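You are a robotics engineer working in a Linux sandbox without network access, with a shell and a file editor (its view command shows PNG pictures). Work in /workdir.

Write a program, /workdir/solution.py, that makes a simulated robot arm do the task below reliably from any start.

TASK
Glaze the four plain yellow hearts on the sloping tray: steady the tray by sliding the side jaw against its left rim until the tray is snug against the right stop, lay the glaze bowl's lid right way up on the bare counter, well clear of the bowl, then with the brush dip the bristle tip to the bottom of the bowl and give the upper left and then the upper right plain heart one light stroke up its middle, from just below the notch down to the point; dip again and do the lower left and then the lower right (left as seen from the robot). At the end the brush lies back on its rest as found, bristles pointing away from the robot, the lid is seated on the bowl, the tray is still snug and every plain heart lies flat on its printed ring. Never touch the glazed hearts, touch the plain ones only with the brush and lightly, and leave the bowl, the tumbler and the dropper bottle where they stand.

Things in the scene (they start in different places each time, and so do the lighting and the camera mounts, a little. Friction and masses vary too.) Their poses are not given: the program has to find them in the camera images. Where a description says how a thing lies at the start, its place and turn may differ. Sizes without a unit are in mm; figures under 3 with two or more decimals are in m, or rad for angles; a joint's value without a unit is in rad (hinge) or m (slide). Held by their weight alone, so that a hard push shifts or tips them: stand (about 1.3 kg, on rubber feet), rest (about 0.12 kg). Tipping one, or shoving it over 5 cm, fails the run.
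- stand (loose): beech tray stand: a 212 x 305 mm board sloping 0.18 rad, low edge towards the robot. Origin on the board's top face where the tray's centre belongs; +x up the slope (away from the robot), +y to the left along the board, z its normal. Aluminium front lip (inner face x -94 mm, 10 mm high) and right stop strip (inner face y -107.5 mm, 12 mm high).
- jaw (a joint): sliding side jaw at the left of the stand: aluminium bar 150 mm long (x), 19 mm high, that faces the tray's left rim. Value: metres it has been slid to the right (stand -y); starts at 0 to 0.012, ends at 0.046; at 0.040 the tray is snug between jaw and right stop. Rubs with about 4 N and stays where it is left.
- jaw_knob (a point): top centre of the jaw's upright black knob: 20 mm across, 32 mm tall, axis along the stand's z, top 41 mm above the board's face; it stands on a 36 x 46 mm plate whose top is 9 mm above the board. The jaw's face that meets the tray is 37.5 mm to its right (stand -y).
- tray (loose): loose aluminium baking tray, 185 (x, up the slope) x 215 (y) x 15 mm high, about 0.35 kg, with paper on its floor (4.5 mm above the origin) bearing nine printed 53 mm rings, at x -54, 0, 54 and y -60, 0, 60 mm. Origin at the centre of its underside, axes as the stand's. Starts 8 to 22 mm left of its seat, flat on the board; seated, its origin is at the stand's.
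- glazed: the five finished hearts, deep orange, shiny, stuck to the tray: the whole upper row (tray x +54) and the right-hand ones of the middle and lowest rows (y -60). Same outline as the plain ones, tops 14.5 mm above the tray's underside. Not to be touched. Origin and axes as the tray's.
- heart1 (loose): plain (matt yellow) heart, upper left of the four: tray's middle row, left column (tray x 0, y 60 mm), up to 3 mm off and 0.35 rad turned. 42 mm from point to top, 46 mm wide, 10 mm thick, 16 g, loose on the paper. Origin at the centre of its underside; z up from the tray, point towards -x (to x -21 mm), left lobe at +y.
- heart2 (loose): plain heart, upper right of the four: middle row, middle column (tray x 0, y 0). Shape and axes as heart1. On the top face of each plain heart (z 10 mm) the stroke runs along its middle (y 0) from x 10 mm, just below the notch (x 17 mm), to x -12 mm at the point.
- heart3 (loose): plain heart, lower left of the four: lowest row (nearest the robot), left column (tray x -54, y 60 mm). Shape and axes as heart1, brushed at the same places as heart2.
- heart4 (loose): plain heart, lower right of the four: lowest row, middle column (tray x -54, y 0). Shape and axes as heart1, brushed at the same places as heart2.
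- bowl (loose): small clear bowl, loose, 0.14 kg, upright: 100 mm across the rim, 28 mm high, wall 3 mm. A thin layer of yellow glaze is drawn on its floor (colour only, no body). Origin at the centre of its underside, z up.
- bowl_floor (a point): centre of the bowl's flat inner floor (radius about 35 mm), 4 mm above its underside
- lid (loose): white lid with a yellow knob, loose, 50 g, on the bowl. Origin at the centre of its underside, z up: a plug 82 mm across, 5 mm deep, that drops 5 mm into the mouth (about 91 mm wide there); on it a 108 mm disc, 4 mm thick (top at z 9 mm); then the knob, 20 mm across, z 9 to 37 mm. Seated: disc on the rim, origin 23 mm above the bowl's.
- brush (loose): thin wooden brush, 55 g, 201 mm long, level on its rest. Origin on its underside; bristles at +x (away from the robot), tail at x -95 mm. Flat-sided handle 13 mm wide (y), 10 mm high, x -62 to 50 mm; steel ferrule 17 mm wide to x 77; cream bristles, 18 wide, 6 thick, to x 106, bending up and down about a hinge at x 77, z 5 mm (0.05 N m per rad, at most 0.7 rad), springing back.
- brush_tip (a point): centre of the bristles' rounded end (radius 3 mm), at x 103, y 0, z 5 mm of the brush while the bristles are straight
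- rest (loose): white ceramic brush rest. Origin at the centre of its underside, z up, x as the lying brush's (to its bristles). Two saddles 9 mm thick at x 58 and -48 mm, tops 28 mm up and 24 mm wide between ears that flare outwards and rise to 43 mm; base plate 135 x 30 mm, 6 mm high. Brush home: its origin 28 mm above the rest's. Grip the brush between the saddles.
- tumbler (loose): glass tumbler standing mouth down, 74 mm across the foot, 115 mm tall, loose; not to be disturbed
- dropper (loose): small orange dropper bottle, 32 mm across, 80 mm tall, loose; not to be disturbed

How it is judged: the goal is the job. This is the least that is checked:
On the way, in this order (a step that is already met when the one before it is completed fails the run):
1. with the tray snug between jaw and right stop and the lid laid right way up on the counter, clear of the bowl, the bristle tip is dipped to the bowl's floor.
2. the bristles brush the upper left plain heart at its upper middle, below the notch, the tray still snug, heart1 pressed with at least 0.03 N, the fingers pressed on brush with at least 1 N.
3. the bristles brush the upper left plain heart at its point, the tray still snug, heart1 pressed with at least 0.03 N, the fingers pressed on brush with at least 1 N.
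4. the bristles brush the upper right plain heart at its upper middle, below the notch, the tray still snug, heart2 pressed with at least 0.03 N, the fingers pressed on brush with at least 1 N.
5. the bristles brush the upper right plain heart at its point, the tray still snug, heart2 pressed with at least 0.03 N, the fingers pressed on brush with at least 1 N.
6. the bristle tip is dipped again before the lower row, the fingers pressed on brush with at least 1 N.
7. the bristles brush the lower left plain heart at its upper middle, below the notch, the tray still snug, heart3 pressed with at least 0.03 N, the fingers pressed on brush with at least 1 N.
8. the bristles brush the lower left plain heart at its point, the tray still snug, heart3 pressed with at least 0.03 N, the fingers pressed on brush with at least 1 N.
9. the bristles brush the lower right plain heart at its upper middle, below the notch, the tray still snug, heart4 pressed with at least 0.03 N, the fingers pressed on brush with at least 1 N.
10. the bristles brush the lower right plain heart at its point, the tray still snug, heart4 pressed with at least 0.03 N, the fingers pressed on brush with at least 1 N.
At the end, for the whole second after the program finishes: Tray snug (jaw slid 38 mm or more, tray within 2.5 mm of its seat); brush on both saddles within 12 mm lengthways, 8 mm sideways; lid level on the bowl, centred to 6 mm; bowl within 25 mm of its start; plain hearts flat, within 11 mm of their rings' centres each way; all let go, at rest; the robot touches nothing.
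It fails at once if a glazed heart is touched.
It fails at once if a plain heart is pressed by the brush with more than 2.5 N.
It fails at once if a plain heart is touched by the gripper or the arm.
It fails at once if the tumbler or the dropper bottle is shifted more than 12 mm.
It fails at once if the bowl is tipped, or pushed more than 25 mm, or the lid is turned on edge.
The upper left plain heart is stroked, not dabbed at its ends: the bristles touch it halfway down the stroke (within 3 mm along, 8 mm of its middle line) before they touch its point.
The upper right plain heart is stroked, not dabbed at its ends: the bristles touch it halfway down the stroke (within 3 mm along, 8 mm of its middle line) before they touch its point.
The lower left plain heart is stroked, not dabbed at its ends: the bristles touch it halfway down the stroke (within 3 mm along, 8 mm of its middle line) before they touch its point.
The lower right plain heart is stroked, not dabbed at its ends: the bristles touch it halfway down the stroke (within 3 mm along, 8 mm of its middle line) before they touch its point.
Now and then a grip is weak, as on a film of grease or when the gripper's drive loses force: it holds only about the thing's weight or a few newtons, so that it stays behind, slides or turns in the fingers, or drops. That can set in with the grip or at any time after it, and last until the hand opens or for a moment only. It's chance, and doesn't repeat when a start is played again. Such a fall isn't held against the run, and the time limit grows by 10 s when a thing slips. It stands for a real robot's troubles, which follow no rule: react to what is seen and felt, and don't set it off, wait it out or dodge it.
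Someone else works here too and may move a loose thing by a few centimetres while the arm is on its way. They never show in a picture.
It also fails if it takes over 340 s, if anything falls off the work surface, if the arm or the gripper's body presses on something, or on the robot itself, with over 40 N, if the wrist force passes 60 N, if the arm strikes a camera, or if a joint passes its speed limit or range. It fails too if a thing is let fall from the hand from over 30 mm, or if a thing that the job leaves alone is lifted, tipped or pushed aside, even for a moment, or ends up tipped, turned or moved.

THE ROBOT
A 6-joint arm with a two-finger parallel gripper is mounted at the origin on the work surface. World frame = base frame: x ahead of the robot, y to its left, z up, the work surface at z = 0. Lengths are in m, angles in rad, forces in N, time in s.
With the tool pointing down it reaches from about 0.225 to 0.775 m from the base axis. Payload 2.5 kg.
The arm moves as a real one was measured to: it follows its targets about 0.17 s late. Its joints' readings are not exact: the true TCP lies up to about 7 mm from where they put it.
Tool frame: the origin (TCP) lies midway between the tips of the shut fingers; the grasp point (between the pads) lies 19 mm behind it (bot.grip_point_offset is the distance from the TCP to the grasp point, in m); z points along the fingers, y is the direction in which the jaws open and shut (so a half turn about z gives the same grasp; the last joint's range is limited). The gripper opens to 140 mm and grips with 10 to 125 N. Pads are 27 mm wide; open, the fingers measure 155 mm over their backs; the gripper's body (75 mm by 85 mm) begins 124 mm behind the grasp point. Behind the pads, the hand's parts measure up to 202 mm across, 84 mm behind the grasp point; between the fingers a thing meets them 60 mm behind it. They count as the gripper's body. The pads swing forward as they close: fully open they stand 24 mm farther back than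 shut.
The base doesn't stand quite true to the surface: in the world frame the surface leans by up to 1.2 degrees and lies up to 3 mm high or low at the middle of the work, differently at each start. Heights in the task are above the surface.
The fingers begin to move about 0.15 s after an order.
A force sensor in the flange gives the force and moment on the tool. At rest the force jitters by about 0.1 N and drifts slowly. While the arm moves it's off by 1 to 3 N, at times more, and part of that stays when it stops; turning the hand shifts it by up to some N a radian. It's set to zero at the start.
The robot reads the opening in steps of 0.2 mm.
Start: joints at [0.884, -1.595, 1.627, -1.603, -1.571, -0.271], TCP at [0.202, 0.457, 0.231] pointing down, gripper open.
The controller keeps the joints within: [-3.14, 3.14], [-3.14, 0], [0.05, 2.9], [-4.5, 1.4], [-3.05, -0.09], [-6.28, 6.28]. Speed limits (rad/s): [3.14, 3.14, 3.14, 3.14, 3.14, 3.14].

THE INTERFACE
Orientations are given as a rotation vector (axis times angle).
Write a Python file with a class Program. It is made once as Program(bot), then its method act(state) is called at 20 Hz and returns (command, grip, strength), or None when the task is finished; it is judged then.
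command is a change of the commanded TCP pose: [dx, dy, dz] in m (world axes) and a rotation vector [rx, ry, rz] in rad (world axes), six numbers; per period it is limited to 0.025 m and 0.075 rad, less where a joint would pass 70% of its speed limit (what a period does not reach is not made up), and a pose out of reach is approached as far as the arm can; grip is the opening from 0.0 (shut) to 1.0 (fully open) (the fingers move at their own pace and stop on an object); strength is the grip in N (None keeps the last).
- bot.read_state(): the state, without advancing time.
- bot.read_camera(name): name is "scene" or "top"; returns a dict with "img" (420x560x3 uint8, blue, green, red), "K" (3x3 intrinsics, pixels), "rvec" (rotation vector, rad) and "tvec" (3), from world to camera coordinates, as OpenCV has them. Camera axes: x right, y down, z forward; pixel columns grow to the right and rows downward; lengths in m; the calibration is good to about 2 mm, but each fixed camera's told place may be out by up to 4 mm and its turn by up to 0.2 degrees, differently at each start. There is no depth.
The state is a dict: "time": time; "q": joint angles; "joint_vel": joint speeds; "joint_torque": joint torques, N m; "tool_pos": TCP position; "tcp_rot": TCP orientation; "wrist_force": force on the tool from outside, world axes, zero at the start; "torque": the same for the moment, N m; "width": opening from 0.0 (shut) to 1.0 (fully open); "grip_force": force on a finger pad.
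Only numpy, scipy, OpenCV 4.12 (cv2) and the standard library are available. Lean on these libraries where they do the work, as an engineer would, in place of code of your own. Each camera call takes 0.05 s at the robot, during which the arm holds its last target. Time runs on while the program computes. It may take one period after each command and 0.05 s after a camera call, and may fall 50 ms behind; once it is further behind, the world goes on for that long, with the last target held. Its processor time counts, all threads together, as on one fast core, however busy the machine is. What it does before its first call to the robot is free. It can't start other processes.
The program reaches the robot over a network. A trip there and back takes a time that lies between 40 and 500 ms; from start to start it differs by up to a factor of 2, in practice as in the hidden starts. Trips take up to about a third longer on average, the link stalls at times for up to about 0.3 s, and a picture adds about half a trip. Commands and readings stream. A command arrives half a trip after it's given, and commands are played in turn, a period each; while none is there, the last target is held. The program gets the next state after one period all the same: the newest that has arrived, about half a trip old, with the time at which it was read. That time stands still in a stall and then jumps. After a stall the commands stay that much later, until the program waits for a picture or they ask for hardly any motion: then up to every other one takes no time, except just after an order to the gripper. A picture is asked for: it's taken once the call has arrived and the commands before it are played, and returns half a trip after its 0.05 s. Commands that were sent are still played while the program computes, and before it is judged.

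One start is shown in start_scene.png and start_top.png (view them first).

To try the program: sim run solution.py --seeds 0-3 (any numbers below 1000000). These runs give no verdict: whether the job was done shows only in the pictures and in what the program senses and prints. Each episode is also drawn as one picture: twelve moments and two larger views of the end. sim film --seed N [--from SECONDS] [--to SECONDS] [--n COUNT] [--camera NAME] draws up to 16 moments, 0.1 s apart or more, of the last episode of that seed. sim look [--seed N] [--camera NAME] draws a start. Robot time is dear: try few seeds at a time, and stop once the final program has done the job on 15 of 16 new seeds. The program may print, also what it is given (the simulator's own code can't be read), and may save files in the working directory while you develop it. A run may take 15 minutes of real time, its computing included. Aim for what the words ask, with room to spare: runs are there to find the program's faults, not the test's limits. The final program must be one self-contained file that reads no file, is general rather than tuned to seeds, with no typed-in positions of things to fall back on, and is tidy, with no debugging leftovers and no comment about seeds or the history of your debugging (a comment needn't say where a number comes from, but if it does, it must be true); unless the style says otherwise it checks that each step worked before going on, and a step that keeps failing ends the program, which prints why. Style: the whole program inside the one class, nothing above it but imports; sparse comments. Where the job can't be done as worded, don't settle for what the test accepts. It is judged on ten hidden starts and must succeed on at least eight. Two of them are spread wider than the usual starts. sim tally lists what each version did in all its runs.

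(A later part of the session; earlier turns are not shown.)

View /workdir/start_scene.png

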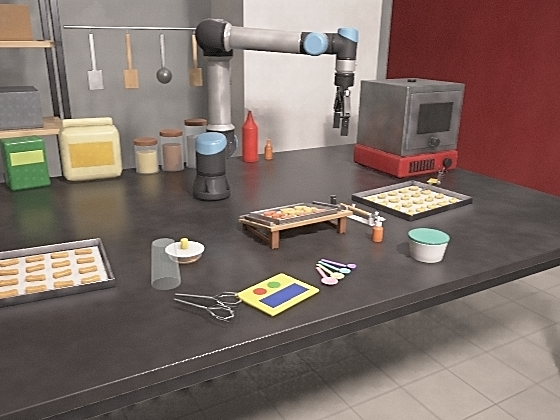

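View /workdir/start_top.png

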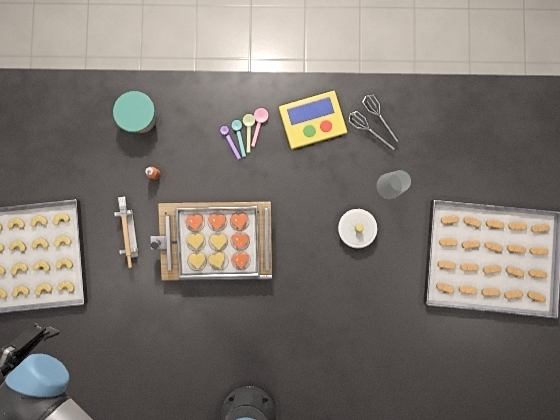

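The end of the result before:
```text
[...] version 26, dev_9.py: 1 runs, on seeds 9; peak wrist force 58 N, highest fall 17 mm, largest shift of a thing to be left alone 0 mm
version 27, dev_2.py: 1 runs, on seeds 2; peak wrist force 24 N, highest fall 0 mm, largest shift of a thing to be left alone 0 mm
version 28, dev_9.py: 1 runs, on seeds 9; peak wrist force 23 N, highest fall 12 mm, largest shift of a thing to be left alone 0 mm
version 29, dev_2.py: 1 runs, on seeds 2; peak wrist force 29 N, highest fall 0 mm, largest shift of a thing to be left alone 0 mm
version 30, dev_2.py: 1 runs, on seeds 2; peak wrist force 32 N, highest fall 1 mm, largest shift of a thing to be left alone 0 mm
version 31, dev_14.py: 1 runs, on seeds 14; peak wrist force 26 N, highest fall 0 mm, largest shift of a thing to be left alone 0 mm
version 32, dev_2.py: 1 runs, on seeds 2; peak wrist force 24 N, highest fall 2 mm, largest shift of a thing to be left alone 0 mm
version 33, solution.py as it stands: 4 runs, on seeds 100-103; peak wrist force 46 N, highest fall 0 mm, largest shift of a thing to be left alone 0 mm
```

View /workdir/pics/film_50_103.png

```bash
cd /workdir && sim film --seed 103 --from 98 --to 104 --n 4 --camera scene; sim film --seed 103 --from 98 --to 104 --n 4 --camera top; sim look --seed 103 --camera top; cat util.py; cat t7.py; ls data | head -80; ls looks | head -3; sim --help
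```

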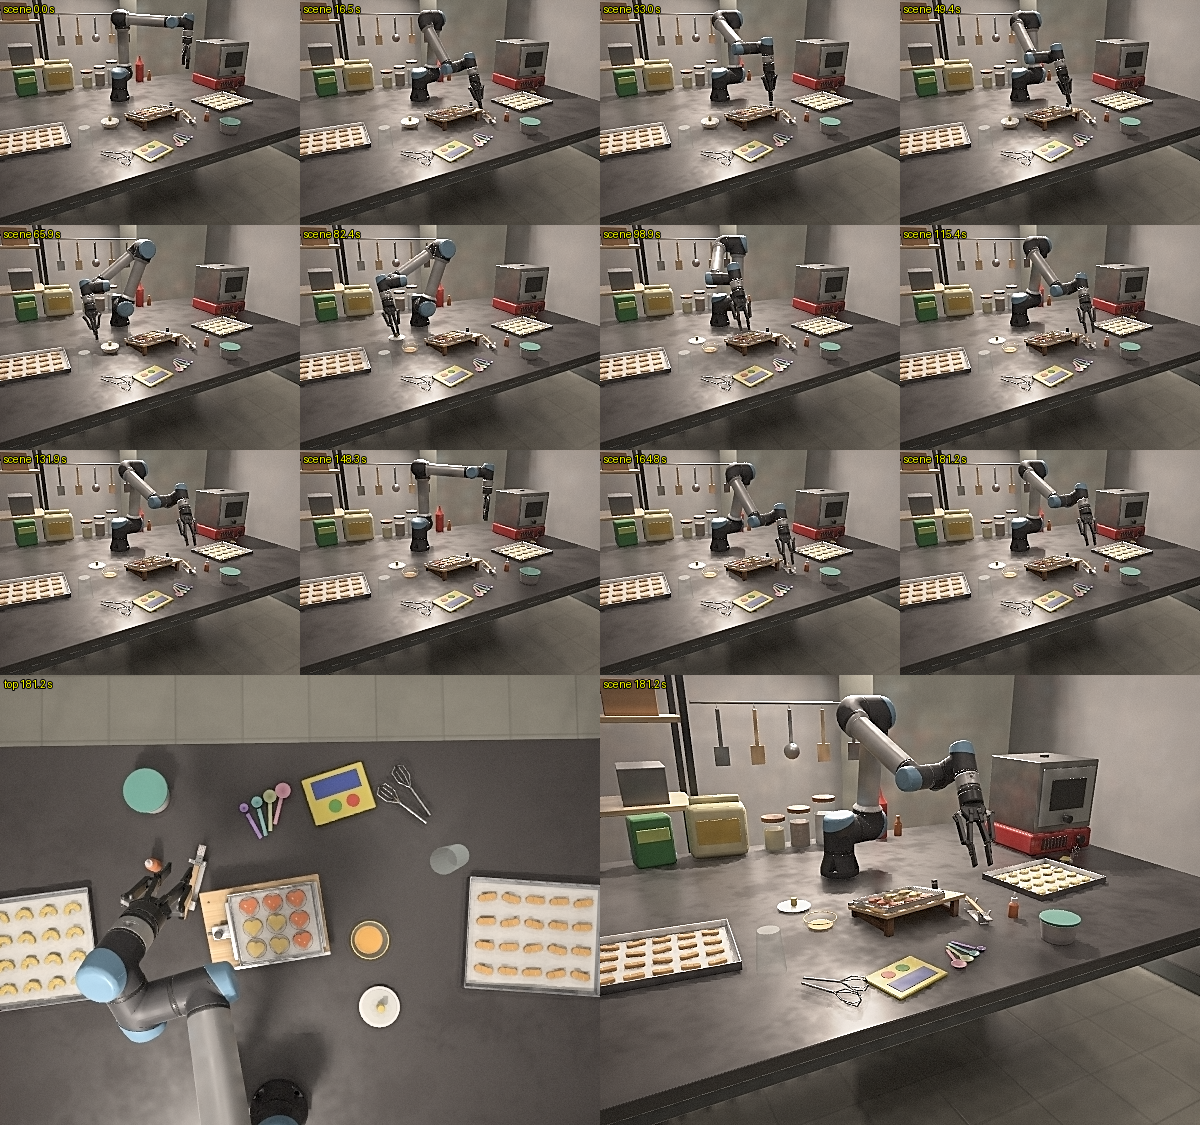

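```text
picture: /workdir/pics/part_6_103.png
picture: /workdir/pics/part_7_103.png
picture: /workdir/pics/look_68.png
import numpy as np, cv2, pickle, glob
def load(i): return pickle.load(open(glob.glob('/workdir/data/s%02d_*.pkl'%i)[0],'rb'))
def proj(c,P): return cv2.projectPoints(np.asarray(P,float).reshape(-1,3),c['rvec'],c['tvec'],c['K'],None)[0].reshape(-1,2)
def crop(img,x0,y0,x1,y1,s): return cv2.resize(img[y0:y1,x0:x1],None,fx=s,fy=s,interpolation=cv2.INTER_CUBIC)
def plot(series,w=1500,h=170,marks=()):
    rows=[]
    for name,ys in series:
        im=np.full((h,w,3),255,np.uint8); ys=np.asarray(ys,float); ys=ys.reshape(len(ys),-1); lo,hi=ys.min(),ys.max()+1e-9
        X=np.linspace(0,w-1,len(ys))
        for i,t in marks: cv2.line(im,(int(X[i]),0),(int(X[i]),h),(200,200,200)); cv2.putText(im,t,(int(X[i]),h-3),0,.35,(0,0,0))
        if lo<0<hi: y=int(h-5-(0-lo)/(hi-lo)*(h-10)); cv2.line(im,(0,y),(w,y),(170,170,170))
        for y,c in zip(ys.T,[(0,0,255),(0,160,0),(255,0,0)]): cv2.polylines(im,[np.c_[X,h-5-(y-lo)/(hi-lo)*(h-10)].astype(np.int32)],False,c)
        cv2.putText(im,'%s %.3f..%.3f'%(name,lo,hi),(5,14),0,.5,(0,0,0)); im[-1]=0; rows.append(im)
    return np.vstack(rows)
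def traces(L,h=170):
    m=[(i,l['tag']) for i,l in enumerate(L) if i==0 or l['tag']!=L[i-1]['tag']]
    F=np.array([l['wrist_force'] for l in L]); T=np.array([l['torque'] for l in L]); P=np.array([l['tool_pos'] for l in L])
    return plot([('pos',(P-P[0])*1e3),('F',F-F[:10].mean(0)),('T',T-T[:10].mean(0))],marks=m,h=h)
from util import *
import solution
class B:
    def __init__(s,d): s.d=d
    def read_state(s): return s.d['state']
for i in range(16):
    d=load(i); P=solution.Program(B(d)); P.develop(d['top'][0]); P.find_stand(); P.ignore_stand()
    T,q=P.search('brush',.028,None,P.yaws_near(None))
    r,c=P.project(T[:3,3],P.correction).astype(int); P.view['handle'][r-45:r+45,c-20:c+20]=0;  P.view['light'][r-45:r+45,c-20:c+20]=1
    T2,q2=P.search('brush',.028,None,P.yaws_near(None)); print(i,'%.2f %.2f'%(q,q2),T2[:2,3].round(2))
exp1.pkl
run_0.pkl
run_1.pkl
run_10.pkl
run_11.pkl
run_12.pkl
run_13.pkl
run_14.pkl
run_15.pkl
run_2.pkl
run_3.pkl
run_4.pkl
run_5.pkl
run_6.pkl
run_7.pkl
run_8.pkl
run_9.pkl
s00_41156.pkl
s01_60106.pkl
s02_28530.pkl
s03_32907.pkl
s04_61597.pkl
s05_87516.pkl
s06_27113.pkl
s07_94635.pkl
s08_23589.pkl
s09_11617.pkl
s10_6315.pkl
s11_23291.pkl
s12_41940.pkl
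s13_42953.pkl
s14_43739.pkl
s15_23563.pkl
v1.pkl
v1_3.pkl
103.png
200.png
201.png
usage: sim [-h] {run,look,film,tally} ...

positional arguments:
  {run,look,film,tally}

options:
  -h, --help            show this help message and exit
```

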